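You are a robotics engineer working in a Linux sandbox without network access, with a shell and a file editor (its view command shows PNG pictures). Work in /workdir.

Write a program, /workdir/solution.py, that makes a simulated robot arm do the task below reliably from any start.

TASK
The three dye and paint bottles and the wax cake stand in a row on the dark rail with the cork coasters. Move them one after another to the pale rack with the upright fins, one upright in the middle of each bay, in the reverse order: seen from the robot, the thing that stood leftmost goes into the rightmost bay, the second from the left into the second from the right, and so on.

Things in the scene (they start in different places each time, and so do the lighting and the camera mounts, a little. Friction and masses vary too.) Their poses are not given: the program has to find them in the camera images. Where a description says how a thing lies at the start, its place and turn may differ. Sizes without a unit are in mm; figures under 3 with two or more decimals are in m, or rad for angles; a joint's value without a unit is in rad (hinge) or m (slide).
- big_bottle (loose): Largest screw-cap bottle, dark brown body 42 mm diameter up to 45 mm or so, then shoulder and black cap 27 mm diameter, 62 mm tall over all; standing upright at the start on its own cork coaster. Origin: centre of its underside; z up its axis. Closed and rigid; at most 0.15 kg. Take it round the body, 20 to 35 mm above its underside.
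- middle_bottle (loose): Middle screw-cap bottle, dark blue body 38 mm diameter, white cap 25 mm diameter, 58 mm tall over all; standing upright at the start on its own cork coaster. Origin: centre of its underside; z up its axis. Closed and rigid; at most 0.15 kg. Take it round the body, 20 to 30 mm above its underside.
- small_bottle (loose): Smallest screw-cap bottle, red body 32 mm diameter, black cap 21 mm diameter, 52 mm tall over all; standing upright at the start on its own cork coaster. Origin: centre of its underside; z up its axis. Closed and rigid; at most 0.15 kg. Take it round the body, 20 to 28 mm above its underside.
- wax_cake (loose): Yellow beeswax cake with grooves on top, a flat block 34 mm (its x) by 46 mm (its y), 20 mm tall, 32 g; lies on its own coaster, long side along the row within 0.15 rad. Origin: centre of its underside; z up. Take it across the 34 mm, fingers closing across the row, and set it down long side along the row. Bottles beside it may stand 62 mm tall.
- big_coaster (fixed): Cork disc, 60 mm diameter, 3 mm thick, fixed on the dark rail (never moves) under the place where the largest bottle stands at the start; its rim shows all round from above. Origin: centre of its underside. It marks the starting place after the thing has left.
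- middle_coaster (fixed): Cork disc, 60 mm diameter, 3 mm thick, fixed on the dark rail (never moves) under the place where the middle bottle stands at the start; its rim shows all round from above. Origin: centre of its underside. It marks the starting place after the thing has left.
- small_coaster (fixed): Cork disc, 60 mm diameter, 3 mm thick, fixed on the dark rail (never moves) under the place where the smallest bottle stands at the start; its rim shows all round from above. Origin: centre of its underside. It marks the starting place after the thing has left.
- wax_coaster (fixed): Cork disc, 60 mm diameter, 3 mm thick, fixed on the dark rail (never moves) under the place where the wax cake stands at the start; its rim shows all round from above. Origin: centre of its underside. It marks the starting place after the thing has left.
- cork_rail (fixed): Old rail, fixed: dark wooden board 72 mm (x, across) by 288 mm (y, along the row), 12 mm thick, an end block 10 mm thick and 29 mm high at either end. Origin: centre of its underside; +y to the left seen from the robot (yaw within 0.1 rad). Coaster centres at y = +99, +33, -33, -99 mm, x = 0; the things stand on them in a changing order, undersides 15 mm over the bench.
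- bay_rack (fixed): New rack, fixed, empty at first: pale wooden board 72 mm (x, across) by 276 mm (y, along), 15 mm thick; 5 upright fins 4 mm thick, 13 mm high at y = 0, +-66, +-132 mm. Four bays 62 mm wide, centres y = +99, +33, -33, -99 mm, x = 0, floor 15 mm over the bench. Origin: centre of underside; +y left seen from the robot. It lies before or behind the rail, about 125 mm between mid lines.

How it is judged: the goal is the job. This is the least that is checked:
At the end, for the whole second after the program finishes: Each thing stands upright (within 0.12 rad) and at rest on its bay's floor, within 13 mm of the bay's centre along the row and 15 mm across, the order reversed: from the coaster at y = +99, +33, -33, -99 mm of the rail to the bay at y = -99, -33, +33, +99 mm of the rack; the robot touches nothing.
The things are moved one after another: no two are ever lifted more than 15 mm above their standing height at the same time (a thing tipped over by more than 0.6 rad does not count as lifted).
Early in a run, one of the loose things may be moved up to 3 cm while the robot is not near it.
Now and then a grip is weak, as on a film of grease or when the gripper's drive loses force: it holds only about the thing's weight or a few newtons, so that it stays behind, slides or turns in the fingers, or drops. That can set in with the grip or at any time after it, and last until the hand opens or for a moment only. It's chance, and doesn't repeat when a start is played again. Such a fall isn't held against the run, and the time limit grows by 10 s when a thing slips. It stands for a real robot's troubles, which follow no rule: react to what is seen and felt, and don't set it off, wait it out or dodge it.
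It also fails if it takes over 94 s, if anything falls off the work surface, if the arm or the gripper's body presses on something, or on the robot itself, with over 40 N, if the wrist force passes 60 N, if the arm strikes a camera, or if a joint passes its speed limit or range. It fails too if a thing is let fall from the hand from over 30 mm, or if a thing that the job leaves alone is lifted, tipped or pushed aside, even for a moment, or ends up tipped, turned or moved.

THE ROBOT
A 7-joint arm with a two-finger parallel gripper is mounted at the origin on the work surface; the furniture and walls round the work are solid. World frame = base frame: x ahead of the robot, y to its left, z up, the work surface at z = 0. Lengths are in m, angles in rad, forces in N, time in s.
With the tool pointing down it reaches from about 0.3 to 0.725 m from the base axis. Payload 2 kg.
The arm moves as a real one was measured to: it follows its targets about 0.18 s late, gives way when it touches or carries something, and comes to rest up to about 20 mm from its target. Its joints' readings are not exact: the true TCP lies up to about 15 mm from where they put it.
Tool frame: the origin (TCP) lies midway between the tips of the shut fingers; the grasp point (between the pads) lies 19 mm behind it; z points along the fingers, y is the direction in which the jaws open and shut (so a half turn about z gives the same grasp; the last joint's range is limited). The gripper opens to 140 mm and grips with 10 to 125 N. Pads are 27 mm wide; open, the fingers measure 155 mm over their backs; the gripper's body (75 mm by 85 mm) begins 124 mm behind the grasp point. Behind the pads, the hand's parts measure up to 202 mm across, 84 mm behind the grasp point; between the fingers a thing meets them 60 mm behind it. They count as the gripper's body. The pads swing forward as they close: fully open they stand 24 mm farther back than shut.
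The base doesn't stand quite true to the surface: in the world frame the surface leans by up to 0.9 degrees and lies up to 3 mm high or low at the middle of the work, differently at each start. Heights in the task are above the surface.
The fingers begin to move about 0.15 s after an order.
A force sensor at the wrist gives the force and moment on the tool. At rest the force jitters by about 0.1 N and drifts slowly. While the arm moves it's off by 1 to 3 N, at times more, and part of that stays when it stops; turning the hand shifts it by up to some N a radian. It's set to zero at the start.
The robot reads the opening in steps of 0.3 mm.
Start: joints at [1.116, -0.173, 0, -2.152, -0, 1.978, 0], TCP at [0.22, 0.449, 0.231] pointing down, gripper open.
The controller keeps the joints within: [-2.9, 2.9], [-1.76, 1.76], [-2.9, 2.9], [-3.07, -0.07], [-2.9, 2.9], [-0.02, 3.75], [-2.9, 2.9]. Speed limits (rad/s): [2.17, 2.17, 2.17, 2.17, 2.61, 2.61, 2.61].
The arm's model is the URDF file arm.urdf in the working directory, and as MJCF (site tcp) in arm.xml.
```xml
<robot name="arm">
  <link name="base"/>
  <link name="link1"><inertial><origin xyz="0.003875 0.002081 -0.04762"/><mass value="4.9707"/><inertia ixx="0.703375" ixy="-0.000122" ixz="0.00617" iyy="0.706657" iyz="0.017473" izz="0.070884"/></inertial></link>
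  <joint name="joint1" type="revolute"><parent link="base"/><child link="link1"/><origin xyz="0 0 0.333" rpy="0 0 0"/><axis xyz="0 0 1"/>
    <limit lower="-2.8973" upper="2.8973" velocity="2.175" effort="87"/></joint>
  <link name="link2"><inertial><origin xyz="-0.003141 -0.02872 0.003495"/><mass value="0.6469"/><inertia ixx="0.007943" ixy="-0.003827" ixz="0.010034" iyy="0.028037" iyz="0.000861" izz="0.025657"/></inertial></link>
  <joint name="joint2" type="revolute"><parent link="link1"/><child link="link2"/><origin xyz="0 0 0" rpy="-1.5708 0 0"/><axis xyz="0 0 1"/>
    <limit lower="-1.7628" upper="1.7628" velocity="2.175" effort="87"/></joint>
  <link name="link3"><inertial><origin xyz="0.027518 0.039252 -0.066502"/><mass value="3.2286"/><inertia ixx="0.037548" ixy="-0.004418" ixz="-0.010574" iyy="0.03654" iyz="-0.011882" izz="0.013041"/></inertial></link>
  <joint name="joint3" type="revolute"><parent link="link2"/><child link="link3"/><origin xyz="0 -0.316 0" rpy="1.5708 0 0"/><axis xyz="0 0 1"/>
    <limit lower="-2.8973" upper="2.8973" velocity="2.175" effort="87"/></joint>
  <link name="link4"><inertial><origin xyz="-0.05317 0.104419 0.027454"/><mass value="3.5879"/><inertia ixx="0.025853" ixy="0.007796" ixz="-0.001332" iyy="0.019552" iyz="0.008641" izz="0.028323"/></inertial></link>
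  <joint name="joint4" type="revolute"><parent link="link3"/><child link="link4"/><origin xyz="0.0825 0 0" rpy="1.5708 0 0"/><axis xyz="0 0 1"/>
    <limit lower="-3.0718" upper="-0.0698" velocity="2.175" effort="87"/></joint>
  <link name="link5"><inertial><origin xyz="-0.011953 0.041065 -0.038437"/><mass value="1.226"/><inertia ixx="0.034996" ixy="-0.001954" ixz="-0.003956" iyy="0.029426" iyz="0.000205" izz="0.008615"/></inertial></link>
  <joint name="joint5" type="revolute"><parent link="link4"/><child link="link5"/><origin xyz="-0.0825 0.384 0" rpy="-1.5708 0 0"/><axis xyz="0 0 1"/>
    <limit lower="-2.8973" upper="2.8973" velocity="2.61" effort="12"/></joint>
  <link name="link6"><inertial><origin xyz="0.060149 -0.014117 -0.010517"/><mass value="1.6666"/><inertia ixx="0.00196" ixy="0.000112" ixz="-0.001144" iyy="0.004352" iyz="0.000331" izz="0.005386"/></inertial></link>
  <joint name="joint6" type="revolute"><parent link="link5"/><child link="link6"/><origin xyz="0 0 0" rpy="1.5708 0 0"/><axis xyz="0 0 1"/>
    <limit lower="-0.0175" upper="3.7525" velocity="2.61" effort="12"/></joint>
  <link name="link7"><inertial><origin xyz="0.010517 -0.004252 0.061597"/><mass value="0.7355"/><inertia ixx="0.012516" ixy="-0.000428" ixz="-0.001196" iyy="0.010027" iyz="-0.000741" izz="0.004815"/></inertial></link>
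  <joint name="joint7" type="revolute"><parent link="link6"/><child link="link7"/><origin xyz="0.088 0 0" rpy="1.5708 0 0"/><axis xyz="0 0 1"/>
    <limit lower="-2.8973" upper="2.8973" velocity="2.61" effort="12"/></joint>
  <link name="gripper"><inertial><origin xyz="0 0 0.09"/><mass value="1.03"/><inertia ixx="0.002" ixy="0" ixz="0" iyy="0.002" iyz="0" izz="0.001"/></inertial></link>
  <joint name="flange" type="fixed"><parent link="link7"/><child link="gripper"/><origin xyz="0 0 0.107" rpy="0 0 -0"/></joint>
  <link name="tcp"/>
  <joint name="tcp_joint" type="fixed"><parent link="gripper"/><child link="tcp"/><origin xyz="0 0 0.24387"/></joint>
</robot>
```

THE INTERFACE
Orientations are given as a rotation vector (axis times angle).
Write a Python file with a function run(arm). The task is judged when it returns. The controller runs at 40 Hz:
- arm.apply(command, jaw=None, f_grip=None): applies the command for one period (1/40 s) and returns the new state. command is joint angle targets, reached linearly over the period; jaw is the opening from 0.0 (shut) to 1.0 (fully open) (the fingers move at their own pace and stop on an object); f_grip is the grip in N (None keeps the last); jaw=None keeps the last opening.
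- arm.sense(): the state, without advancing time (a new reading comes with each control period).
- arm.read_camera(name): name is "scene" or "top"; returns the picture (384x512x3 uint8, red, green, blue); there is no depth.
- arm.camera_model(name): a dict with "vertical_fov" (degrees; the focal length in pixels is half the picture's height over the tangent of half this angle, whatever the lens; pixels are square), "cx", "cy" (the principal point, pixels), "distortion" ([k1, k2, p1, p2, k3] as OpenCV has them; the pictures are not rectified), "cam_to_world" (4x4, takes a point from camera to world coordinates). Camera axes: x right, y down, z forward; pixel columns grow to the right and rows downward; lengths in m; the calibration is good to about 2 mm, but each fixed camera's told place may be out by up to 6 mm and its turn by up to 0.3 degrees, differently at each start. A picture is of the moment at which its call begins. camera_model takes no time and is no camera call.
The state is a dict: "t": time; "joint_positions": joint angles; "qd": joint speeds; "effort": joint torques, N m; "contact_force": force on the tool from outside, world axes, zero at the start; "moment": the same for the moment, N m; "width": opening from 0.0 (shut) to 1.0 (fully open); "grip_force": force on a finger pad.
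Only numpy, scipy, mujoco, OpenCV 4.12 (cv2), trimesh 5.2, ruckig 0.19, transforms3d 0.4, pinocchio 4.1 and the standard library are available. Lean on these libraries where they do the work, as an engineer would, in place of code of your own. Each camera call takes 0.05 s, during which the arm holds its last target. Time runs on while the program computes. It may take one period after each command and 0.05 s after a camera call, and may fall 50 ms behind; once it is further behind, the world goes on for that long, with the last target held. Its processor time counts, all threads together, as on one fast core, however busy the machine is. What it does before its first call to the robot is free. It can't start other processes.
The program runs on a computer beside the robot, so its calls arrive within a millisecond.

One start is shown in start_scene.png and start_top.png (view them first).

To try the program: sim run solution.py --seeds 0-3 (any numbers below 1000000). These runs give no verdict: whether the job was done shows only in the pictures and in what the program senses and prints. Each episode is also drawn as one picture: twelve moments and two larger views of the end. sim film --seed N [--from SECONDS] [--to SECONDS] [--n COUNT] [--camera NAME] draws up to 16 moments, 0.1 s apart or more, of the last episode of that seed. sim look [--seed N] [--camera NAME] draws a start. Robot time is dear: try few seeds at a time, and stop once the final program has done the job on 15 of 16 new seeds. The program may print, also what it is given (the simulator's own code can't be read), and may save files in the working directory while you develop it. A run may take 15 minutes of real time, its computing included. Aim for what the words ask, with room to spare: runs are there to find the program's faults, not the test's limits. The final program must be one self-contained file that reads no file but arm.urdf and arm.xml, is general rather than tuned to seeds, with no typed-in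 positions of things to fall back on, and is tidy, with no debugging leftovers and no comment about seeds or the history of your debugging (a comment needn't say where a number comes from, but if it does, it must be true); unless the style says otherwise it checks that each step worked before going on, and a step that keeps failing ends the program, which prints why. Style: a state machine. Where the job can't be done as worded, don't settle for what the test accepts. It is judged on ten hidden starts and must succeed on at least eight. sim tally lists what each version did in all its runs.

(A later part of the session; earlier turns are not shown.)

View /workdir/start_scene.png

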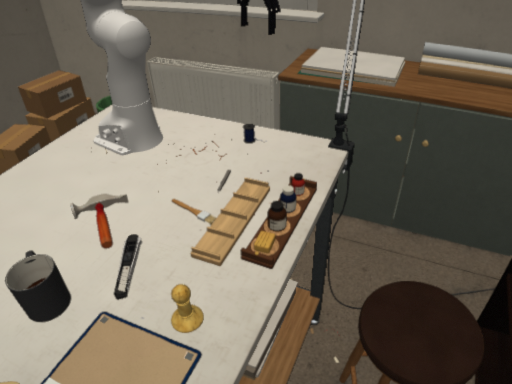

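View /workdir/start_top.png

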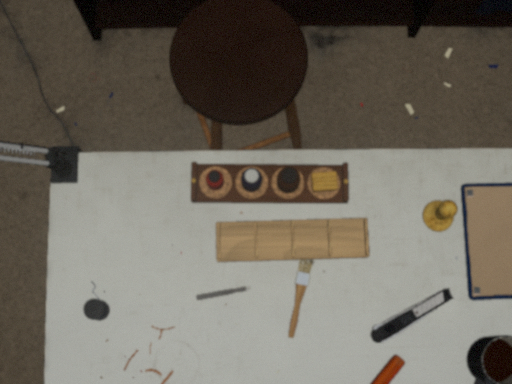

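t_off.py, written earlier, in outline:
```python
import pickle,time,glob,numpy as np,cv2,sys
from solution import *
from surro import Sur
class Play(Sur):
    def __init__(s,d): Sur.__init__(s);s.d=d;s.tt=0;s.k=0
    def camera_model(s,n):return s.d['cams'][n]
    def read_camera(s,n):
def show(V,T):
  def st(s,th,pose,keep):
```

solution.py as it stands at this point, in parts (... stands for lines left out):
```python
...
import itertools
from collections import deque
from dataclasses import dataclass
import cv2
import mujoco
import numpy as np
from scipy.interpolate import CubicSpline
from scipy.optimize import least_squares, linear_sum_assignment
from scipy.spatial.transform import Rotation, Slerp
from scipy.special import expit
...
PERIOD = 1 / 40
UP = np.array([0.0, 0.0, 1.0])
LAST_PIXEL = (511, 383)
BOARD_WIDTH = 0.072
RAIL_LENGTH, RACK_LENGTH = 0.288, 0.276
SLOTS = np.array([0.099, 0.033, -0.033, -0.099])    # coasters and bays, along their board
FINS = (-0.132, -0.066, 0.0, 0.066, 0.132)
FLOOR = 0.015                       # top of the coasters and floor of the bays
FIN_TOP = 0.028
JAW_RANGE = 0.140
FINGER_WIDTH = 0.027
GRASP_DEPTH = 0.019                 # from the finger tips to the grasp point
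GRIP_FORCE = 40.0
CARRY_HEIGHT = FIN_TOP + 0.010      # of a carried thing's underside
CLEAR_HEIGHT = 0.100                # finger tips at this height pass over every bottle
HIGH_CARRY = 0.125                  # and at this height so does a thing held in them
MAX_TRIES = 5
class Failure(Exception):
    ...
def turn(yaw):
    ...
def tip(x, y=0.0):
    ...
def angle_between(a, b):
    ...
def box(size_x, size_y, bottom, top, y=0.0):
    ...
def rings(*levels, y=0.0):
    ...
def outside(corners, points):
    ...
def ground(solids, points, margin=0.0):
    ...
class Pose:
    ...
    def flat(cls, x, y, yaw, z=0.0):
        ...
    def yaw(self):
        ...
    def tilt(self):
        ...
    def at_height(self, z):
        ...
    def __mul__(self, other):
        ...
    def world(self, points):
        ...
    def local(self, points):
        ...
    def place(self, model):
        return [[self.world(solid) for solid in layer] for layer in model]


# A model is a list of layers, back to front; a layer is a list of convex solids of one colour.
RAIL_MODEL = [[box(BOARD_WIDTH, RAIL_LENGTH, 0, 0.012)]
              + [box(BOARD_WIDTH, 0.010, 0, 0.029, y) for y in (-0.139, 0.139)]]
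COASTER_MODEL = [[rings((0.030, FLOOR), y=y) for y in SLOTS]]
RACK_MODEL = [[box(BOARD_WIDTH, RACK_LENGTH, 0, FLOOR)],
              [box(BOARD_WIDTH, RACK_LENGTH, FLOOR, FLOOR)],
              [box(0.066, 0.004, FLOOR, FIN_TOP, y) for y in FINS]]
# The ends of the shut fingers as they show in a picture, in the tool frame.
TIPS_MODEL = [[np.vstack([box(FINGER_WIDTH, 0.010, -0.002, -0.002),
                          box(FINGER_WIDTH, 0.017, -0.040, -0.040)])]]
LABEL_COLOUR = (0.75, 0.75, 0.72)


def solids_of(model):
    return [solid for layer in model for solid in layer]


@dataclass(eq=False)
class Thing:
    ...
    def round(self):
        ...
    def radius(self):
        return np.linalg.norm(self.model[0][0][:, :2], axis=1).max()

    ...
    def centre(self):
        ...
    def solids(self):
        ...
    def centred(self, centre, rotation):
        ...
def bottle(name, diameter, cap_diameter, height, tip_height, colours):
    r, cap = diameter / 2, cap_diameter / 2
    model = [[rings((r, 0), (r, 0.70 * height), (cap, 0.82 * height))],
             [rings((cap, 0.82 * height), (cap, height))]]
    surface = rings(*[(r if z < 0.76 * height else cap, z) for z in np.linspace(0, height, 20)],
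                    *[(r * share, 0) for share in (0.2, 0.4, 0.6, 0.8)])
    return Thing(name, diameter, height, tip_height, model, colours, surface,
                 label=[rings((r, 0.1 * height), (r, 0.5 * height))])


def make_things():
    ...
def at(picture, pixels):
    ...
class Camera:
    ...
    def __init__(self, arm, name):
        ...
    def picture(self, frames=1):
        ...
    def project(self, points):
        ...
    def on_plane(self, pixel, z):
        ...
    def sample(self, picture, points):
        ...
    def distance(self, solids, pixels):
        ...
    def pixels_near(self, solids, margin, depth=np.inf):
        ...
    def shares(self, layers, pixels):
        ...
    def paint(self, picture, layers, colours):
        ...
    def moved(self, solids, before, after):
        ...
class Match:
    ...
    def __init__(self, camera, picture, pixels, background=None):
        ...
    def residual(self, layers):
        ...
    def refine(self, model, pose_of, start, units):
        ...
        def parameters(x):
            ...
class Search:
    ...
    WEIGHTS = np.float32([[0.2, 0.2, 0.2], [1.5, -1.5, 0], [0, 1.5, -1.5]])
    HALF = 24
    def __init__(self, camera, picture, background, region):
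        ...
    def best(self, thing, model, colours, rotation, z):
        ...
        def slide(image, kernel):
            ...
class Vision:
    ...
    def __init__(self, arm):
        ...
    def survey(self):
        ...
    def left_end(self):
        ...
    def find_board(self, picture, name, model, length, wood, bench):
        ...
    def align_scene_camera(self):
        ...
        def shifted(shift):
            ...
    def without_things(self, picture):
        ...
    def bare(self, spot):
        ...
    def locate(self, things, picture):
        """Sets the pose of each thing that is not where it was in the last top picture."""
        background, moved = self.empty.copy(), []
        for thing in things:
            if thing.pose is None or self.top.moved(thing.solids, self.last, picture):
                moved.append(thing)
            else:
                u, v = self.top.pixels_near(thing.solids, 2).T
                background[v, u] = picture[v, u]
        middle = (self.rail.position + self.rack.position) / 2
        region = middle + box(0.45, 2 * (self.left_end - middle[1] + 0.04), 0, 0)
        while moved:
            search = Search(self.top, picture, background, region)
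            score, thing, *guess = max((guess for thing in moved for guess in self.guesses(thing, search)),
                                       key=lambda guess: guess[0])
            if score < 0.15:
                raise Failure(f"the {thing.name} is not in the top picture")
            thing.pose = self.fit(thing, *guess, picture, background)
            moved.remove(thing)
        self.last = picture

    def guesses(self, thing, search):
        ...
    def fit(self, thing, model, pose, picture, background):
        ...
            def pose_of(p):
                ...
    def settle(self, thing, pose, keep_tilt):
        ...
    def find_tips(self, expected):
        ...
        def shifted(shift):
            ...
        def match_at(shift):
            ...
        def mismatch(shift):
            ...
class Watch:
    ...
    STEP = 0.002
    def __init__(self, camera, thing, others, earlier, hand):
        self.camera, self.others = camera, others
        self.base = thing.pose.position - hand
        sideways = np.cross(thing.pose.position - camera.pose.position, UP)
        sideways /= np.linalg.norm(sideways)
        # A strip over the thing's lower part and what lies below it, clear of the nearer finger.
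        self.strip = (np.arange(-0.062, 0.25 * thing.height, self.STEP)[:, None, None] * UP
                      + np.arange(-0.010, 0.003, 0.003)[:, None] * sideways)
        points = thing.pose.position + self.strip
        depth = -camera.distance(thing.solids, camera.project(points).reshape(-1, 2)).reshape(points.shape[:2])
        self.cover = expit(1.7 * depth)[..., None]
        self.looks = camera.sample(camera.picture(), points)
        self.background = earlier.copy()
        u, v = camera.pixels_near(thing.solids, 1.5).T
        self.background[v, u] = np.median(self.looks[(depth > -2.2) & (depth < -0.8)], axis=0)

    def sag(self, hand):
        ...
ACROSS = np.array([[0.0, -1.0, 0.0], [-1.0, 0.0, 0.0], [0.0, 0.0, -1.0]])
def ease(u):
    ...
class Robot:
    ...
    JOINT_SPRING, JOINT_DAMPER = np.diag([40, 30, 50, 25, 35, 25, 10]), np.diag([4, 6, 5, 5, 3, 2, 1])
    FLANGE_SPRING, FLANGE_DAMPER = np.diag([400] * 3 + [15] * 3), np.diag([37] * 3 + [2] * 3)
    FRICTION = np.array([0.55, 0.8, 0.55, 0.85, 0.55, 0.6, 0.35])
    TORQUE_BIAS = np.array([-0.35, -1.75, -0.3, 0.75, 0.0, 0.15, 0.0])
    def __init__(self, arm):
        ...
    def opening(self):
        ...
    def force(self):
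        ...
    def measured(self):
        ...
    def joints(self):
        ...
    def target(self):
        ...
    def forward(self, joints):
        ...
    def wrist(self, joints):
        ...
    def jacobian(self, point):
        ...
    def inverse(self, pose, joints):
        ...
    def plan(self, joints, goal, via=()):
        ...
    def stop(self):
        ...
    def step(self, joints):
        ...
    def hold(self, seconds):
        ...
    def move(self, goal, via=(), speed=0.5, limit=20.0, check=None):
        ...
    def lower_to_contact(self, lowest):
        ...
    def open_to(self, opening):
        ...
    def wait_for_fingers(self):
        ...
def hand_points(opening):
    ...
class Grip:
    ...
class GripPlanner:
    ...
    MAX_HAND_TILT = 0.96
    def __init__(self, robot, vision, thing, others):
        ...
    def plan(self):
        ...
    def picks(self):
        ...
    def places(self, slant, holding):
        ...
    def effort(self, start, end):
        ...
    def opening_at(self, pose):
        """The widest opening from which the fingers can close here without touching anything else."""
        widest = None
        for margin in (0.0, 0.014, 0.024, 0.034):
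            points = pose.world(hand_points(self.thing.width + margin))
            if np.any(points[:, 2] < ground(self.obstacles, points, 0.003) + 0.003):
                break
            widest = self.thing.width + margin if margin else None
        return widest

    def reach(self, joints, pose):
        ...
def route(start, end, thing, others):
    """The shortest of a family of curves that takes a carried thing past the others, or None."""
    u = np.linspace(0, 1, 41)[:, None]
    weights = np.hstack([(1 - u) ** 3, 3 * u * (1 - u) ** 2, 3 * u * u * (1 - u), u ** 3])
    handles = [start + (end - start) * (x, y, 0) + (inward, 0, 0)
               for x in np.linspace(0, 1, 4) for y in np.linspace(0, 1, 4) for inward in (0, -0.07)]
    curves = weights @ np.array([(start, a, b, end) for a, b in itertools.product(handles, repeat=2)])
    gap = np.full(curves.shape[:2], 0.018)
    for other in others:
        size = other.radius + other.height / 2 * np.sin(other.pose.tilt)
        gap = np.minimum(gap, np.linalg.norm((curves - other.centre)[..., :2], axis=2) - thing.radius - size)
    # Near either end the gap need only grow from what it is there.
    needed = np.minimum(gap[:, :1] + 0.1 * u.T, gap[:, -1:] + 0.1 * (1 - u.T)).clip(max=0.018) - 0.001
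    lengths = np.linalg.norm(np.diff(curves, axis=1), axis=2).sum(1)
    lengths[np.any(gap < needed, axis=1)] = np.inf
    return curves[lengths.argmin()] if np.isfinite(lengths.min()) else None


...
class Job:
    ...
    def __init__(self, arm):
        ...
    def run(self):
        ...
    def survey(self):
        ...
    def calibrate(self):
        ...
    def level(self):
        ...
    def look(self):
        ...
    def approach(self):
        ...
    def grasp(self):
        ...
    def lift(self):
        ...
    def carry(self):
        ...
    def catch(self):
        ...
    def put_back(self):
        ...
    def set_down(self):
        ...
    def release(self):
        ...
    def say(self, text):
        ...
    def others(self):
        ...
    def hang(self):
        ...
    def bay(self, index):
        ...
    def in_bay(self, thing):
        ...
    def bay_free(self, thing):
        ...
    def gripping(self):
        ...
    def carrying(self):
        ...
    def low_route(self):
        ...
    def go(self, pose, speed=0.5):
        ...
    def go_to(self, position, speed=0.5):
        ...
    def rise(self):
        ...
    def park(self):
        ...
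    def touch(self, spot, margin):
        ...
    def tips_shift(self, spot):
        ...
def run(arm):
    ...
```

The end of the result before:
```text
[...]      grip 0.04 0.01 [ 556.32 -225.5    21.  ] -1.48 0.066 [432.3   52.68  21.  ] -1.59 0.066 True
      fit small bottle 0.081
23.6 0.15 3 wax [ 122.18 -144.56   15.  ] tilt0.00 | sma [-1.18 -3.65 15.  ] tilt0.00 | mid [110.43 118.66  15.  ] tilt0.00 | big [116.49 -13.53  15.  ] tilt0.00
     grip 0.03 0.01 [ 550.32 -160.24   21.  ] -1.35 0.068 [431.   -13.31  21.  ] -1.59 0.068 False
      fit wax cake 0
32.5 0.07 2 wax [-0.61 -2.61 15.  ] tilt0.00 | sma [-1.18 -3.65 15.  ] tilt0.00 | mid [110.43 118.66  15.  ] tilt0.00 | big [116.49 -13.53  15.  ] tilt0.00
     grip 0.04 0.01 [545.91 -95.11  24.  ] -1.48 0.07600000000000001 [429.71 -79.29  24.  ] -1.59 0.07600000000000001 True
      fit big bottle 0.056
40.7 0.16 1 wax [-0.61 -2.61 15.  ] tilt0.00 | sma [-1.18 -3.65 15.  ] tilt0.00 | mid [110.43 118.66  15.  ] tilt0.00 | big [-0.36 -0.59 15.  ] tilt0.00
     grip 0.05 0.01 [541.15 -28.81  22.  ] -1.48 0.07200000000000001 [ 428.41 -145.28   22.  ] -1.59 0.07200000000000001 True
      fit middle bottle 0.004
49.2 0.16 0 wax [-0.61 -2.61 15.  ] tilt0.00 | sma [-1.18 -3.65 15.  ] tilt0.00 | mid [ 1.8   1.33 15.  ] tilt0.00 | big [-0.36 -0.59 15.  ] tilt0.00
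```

```bash
cd /workdir; cat > ed.py <<'E'
def sub(*pairs,f='solution.py'):
    s=open(f).read()
    for a,b in pairs:
        assert s.count(a)==1,(s.count(a),a)
        s=s.replace(a,b)
    open(f,'w').write(s)
def between(a,b,new,f='solution.py'):
    s=open(f).read();i=s.index(a);j=s.index(b,i);open(f,'w').write(s[:i]+new+s[j:])
E
python - <<'E'
from ed import *
sub(("""    needed = np.minimum(gap[:, :1] + 0.1 * u.T, gap[:, -1:] + 0.1 * (1 - u.T)).clip(max=0.018) - 0.001""",
"""    needed = np.minimum(gap[:, :1] + 0.15 * u.T ** 2, gap[:, -1:] + 0.15 * (1 - u.T) ** 2).clip(max=0.018) - 0.002"""))
E
cat > t_tilt.py <<'E'
from t_off import *
import solution as S
D=[pickle.load(open(f,'rb')) for f in glob.glob('data/r_*.pkl')]
for shrink in (0,.0005,.001,.0015):
  res={}
  of=Vision.settle
  def st(s,th,pose,keep):
    if pose.tilt>1e-6 and th.round: st.last[th.name]=pose.rotation[:2,2]
    return of(s,th,pose,keep)
  Vision.settle=st
  for d in D:
    a=Play(d);J=Job(a)
    for t in J.things[1:]:
      for l in t.model: r=np.linalg.norm(l[0][:,:2],axis=1,keepdims=True);l[0][:,:2]*=(r-shrink)/r
    st.last={};J.survey()
    for k,v in st.last.items():res.setdefault(k,[]).append(v)
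    a.tt=max(t for t,c,p in d['pics'] if c=='top');st.last={};J.vision.locate(J.things,J.vision.top.picture(2))
    for k,v in st.last.items():res.setdefault(k,[]).append(v)
  Vision.settle=of
  print(shrink,[(k,np.mean(v,0),np.abs(v).max(0)) for k,v in sorted(res.items())])
E
OMP_NUM_THREADS=1 python t_tilt.py
```

```text
0 [('big bottle', array([-0.13, -0.  ]), array([0.33, 0.09])), ('middle bottle', array([-0.01, -0.  ]), array([0.04, 0.02])), ('small bottle', array([-0.07, -0.  ]), array([0.11, 0.07]))]
0.0005 [('big bottle', array([-0.07,  0.  ]), array([0.11, 0.06])), ('middle bottle', array([-0., -0.]), array([0.03, 0.02])), ('small bottle', array([-0.05, -0.  ]), array([0.08, 0.05]))]
0.001 [('big bottle', array([-0.04,  0.  ]), array([0.08, 0.04])), ('middle bottle', array([ 0.01, -0.01]), array([0.04, 0.02])), ('small bottle', array([-0.02, -0.01]), array([0.06, 0.03]))]
0.0015 [('big bottle', array([-0.01,  0.  ]), array([0.05, 0.02])), ('middle bottle', array([ 0.02, -0.01]), array([0.05, 0.03])), ('small bottle', array([ 0.  , -0.01]), array([0.03, 0.02]))]
```

```bash
cd /workdir; python - <<'E'
from ed import *
sub(("""    model = [[rings((r, 0), (r, 0.70 * height), (cap, 0.82 * height))],
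             [rings((cap, 0.82 * height), (cap, height))]]
""","""    model = [[rings((r - BLUR, 0), (r - BLUR, 0.70 * height), (cap - BLUR, 0.82 * height))],
             [rings((cap - BLUR, 0.82 * height), (cap - BLUR, height))]]
"""),
("label=[rings((r, 0.1 * height), (r, 0.5 * height))]","label=[rings((r - BLUR, 0.1 * height), (r - BLUR, 0.5 * height))]"),
("LABEL_COLOUR = (0.75, 0.75, 0.72)\n","LABEL_COLOUR = (0.75, 0.75, 0.72)\nBLUR = 0.0015                       # a bottle's radius looks this much smaller in the pictures\n"),
("return np.linalg.norm(self.model[0][0][:, :2], axis=1).max()","return np.linalg.norm(self.surface[:, :2], axis=1).max()"),
("ground(self.obstacles, points, 0.003) + 0.003","ground(self.obstacles, points, 0.004) + 0.003"),
("camera.pixels_near(thing.solids, 1.5).T","camera.pixels_near(thing.solids, 2).T"),
("(depth > -2.2) & (depth < -0.8)","(depth > -2.6) & (depth < -1.2)"),
("self.top.pixels_near(thing.solids, 2).T","self.top.pixels_near(thing.solids, 3).T"))
E
cat > devjob.py <<'E'

class Dev(Job):
    drops={}
    def look(s):
        try: return Job.look(s)
        finally:
            t=s.prev
            if t: print('       ',t.name,np.round((s.vision.rack.local(t.pose.position)-(0,SLOTS[t.bay],FLOOR))*1e3,1),'tilt',round(t.pose.tilt,2),'yaw',round(t.pose.yaw-s.vision.rack.yaw,2))
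    prev=None
    def lift(s):
        s.prev=s.thing;n=Job.lift(s)
        if s.robot.state['grip_force']<33 or n.__name__!='carry':print('        lift',n.__name__,round(s.robot.opening*1e3,1),round(s.robot.state['grip_force'],1))
        return n
    def carrying(s):
        r=Job.carrying(s)
        if s.watch and (not r or s.watch.costs[0]>min(s.watch.costs)+.012):print('        watch',round(s.robot.state['t'],2),r,2*np.argmin(s.watch.costs),round(s.watch.costs[0],3),round(min(s.watch.costs),3),round(s.robot.opening*1e3,1),round(s.robot.state['grip_force'],1))
        return r
    def carry(s):
        d=s.drops.pop(int(s.thing.bay),None)
        if d is not None: s.robot.arm.drop=(s.robot.state['t']+d,s.robot.state['t']+d+.25,(s.thing.width+.002)/.14);print('        DROP in',d)
        if not s.watch:print('        high carry')
        return Job.carry(s)
    def set_down(s):
        n=Job.set_down(s);e=(s.robot.measured.position-s.grip.place.position)*1e3
        if abs(e[2])>2.5 or s.robot.state['grip_force']<33:print('        down',np.round(e,1),round(s.robot.state['grip_force'],1))
        return n
class Rec2(Rec):
    drop=(0,0,0)
    def apply(s,q,jaw,f):
        return Rec.apply(s,q,s.drop[2] if s.drop[0]<=s.t<s.drop[1] else jaw,f)
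def run(arm):
    a=Rec2(arm);J=Dev(a)
    if DROPS:
        g=np.random.default_rng(int(a.cams['top']['cam_to_world'][0,3]*1e8));J.drops={int(b):round(float(g.uniform(.3,1.1)),2) for b in g.choice(4,DROPS,replace=False)}
    try:J.run()
    finally:a.save('d')
E
(cat solution.py rec.py devjob.py; echo DROPS=2) > dev.py; sim run dev.py --seeds 6-9
```

```text
seed 6: ran (56.42 s, 0.99 s of it while the program computed)
  peaks (forces smoothed over 0.04 s; joint_speed as a share of its limit): {'wrist_N': 23.55, 'joint_speed': 0.57}
  printed:
     14.6 s  moving the small bottle (upright) to bay 1 from the left
            watch 18.27 True 4 0.078 0.06 30.8 8.7
     18.3 s  the grip has gone weak
            lift put_back 30.8 8.7
            small bottle [-107.  -247.4   -0. ] tilt 0.0 yaw 0.01
     22.2 s  moving the small bottle (upright) to bay 1 from the left
            DROP in 0.58
            watch 27.5 False 28 0.214 0.113 34.0 0.4
     27.7 s  the small bottle slipped
            small bottle [ -21.2 -212.8   -0. ] tilt 0.0 yaw 0.01
     30.5 s  moving the small bottle (upright) to bay 1 from the left
            watch 34.67 False 10 0.134 0.091 28.4 39.7
     34.7 s  the small bottle didn't come up with the hand
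            lift put_back 28.4 39.7
            small bottle [ -18.4 -212.4   -0. ] tilt 0.0 yaw 0.01
     38.6 s  moving the small bottle (upright) to bay 1 from the left
            watch 42.83 False 10 0.132 0.085 28.0 44.9
     42.8 s  the small bottle didn't come up with the hand
            lift put_back 28.0 44.9
            small bottle [ -16.1 -211.6   -0. ] tilt 0.0 yaw 0.01
     46.7 s  moving the small bottle (upright) to bay 1 from the left
            watch 50.85 False 8 0.133 0.096 28.4 39.7
     50.9 s  the small bottle didn't come up with the hand
            lift put_back 28.4 39.7
            small bottle [ -13.4 -211.1   -0. ] tilt 0.0 yaw 0.01
     54.8 s  gave up in state 'look': the small bottle is still not in its bay after 5 tries
    saved 813092
seed 7: ran (50.98 s, 0.73 s of it while the program computed)
  peaks (forces smoothed over 0.04 s; joint_speed as a share of its limit): {'wrist_N': 9.45, 'joint_speed': 0.56}
  printed:
     14.2 s  moving the small bottle (upright) to bay 1 from the left
            small bottle [-2.4 -2.1 -0. ] tilt 0.0 yaw -0.12
     23.1 s  moving the big bottle (upright) to bay 2 from the left
            big bottle [-1.3 -0.8  0. ] tilt 0.0 yaw -0.12
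     31.4 s  moving the wax cake (upright) to bay 3 from the left
            DROP in 0.64
            wax cake [-0.5  0.8 -0. ] tilt 0.0 yaw -0.11
     39.5 s  moving the middle bottle (upright) to bay 4 from the left
            DROP in 1.08
            watch 43.9 True 4 0.074 0.06 35.3 39.3
            watch 44.08 True 4 0.078 0.054 35.3 39.3
            watch 44.25 False 28 0.182 0.104 39.9 0.0
     44.5 s  the middle bottle slipped
            watch 45.0 True 32 0.202 0.114 33.6 39.2
            watch 45.17 True 30 0.201 0.115 33.6 39.2
            down [-0.1 -0.9 24.7] 39.5
            middle bottle [ 0.6 -1.7  0. ] tilt 0.0 yaw -0.12
     49.4 s  done: every thing stands in its bay
    saved 184637
seed 8: ran (40.18 s, 0.68 s of it while the program computed)
  peaks (forces smoothed over 0.04 s; joint_speed as a share of its limit): {'wrist_N': 7.47, 'joint_speed': 0.57}
  printed:
     15.4 s  moving the wax cake (upright) to bay 1 from the left
            DROP in 0.96
            down [ 0.1  1.7 14.1] 2.5
            wax cake [ 5.9  5.6 -0. ] tilt 0.0 yaw 0.06
     23.2 s  moving the small bottle (upright) to bay 2 from the left
            small bottle [-1.1  2.3 -0. ] tilt 0.0 yaw 0.08
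     31.6 s  moving the middle bottle (upright) to bay 3 from the left
            DROP in 0.67
            watch 35.79 True 2 0.06 0.046 39.9 0.0
            watch 35.97 True 6 0.118 0.102 39.9 0.1
            watch 36.14 False 0 0.114 0.114 11.5 0.0
     36.3 s  the middle bottle slipped
            middle bottle [-66.2  65.3   4. ] tilt 1.57 yaw 0.13
     38.5 s  moving the middle bottle (lying) to bay 3 from the left
     38.5 s  gave up in state 'approach': there is no way to grip the middle bottle where it lies
    saved 301131
seed 9: ran (72.01 s, 1.33 s of it while the program computed)
  peaks (forces smoothed over 0.04 s; joint_speed as a share of its limit): {'wrist_N': 11.15, 'joint_speed': 0.59}
  printed:
     15.2 s  moving the middle bottle (upright) to bay 1 from the left
            DROP in 0.7
            watch 19.85 False 22 0.156 0.058 39.9 0.4
     20.1 s  the middle bottle slipped
            watch 20.55 True 24 0.171 0.07 33.6 39.8
            watch 20.73 True 24 0.171 0.07 33.6 39.8
            down [ 0.1  0.5 24.5] 40.3
            middle bottle [-1.2 -2.7  0. ] tilt 0.0 yaw -0.02
     24.4 s  moving the wax cake (upright) to bay 2 from the left
            wax cake [-1.   1.8 -0. ] tilt 0.0 yaw -0.06
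     32.6 s  moving the small bottle (upright) to bay 3 from the left
            small bottle [-0.1  0.8 -0. ] tilt 0.0 yaw -0.02
     41.3 s  moving the big bottle (upright) to bay 4 from the left
            DROP in 0.68
            watch 45.8 False 0 0.163 0.163 15.4 0.0
     46.0 s  the big bottle slipped
            big bottle [ 40.8 130.6   0. ] tilt 0.0 yaw -0.02
     47.9 s  moving the big bottle (upright) to bay 4 from the left
     52.2 s  the big bottle didn't come up with the hand
            lift put_back 0.0 0.0
            big bottle [ 40.5 133.4   0. ] tilt 0.0 yaw -0.02
     53.6 s  moving the big bottle (upright) to bay 4 from the left
     57.2 s  the fingers closed to 46 mm, not on the big bottle
            big bottle [ 40.5 133.4   0. ] tilt 0.0 yaw -0.02
     59.5 s  moving the big bottle (upright) to bay 4 from the left
     62.7 s  the fingers closed to 46 mm, not on the big bottle
            big bottle [ 40.5 133.4   0. ] tilt 0.0 yaw -0.02
     65.0 s  moving the big bottle (upright) to bay 4 from the left
     68.3 s  the fingers closed to 46 mm, not on the big bottle
            big bottle [ 40.5 133.4   0. ] tilt 0.0 yaw -0.02
     70.6 s  gave up in state 'look': the big bottle is still not in its bay after 5 tries
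    saved 623844
seed 6 drawn, picture: /workdir/pics/film_51_6.png
seed 7 drawn, picture: /workdir/pics/film_51_7.png
seed 8 drawn, picture: /workdir/pics/film_51_8.png
seed 9 drawn, picture: /workdir/pics/film_51_9.png
4 run
```

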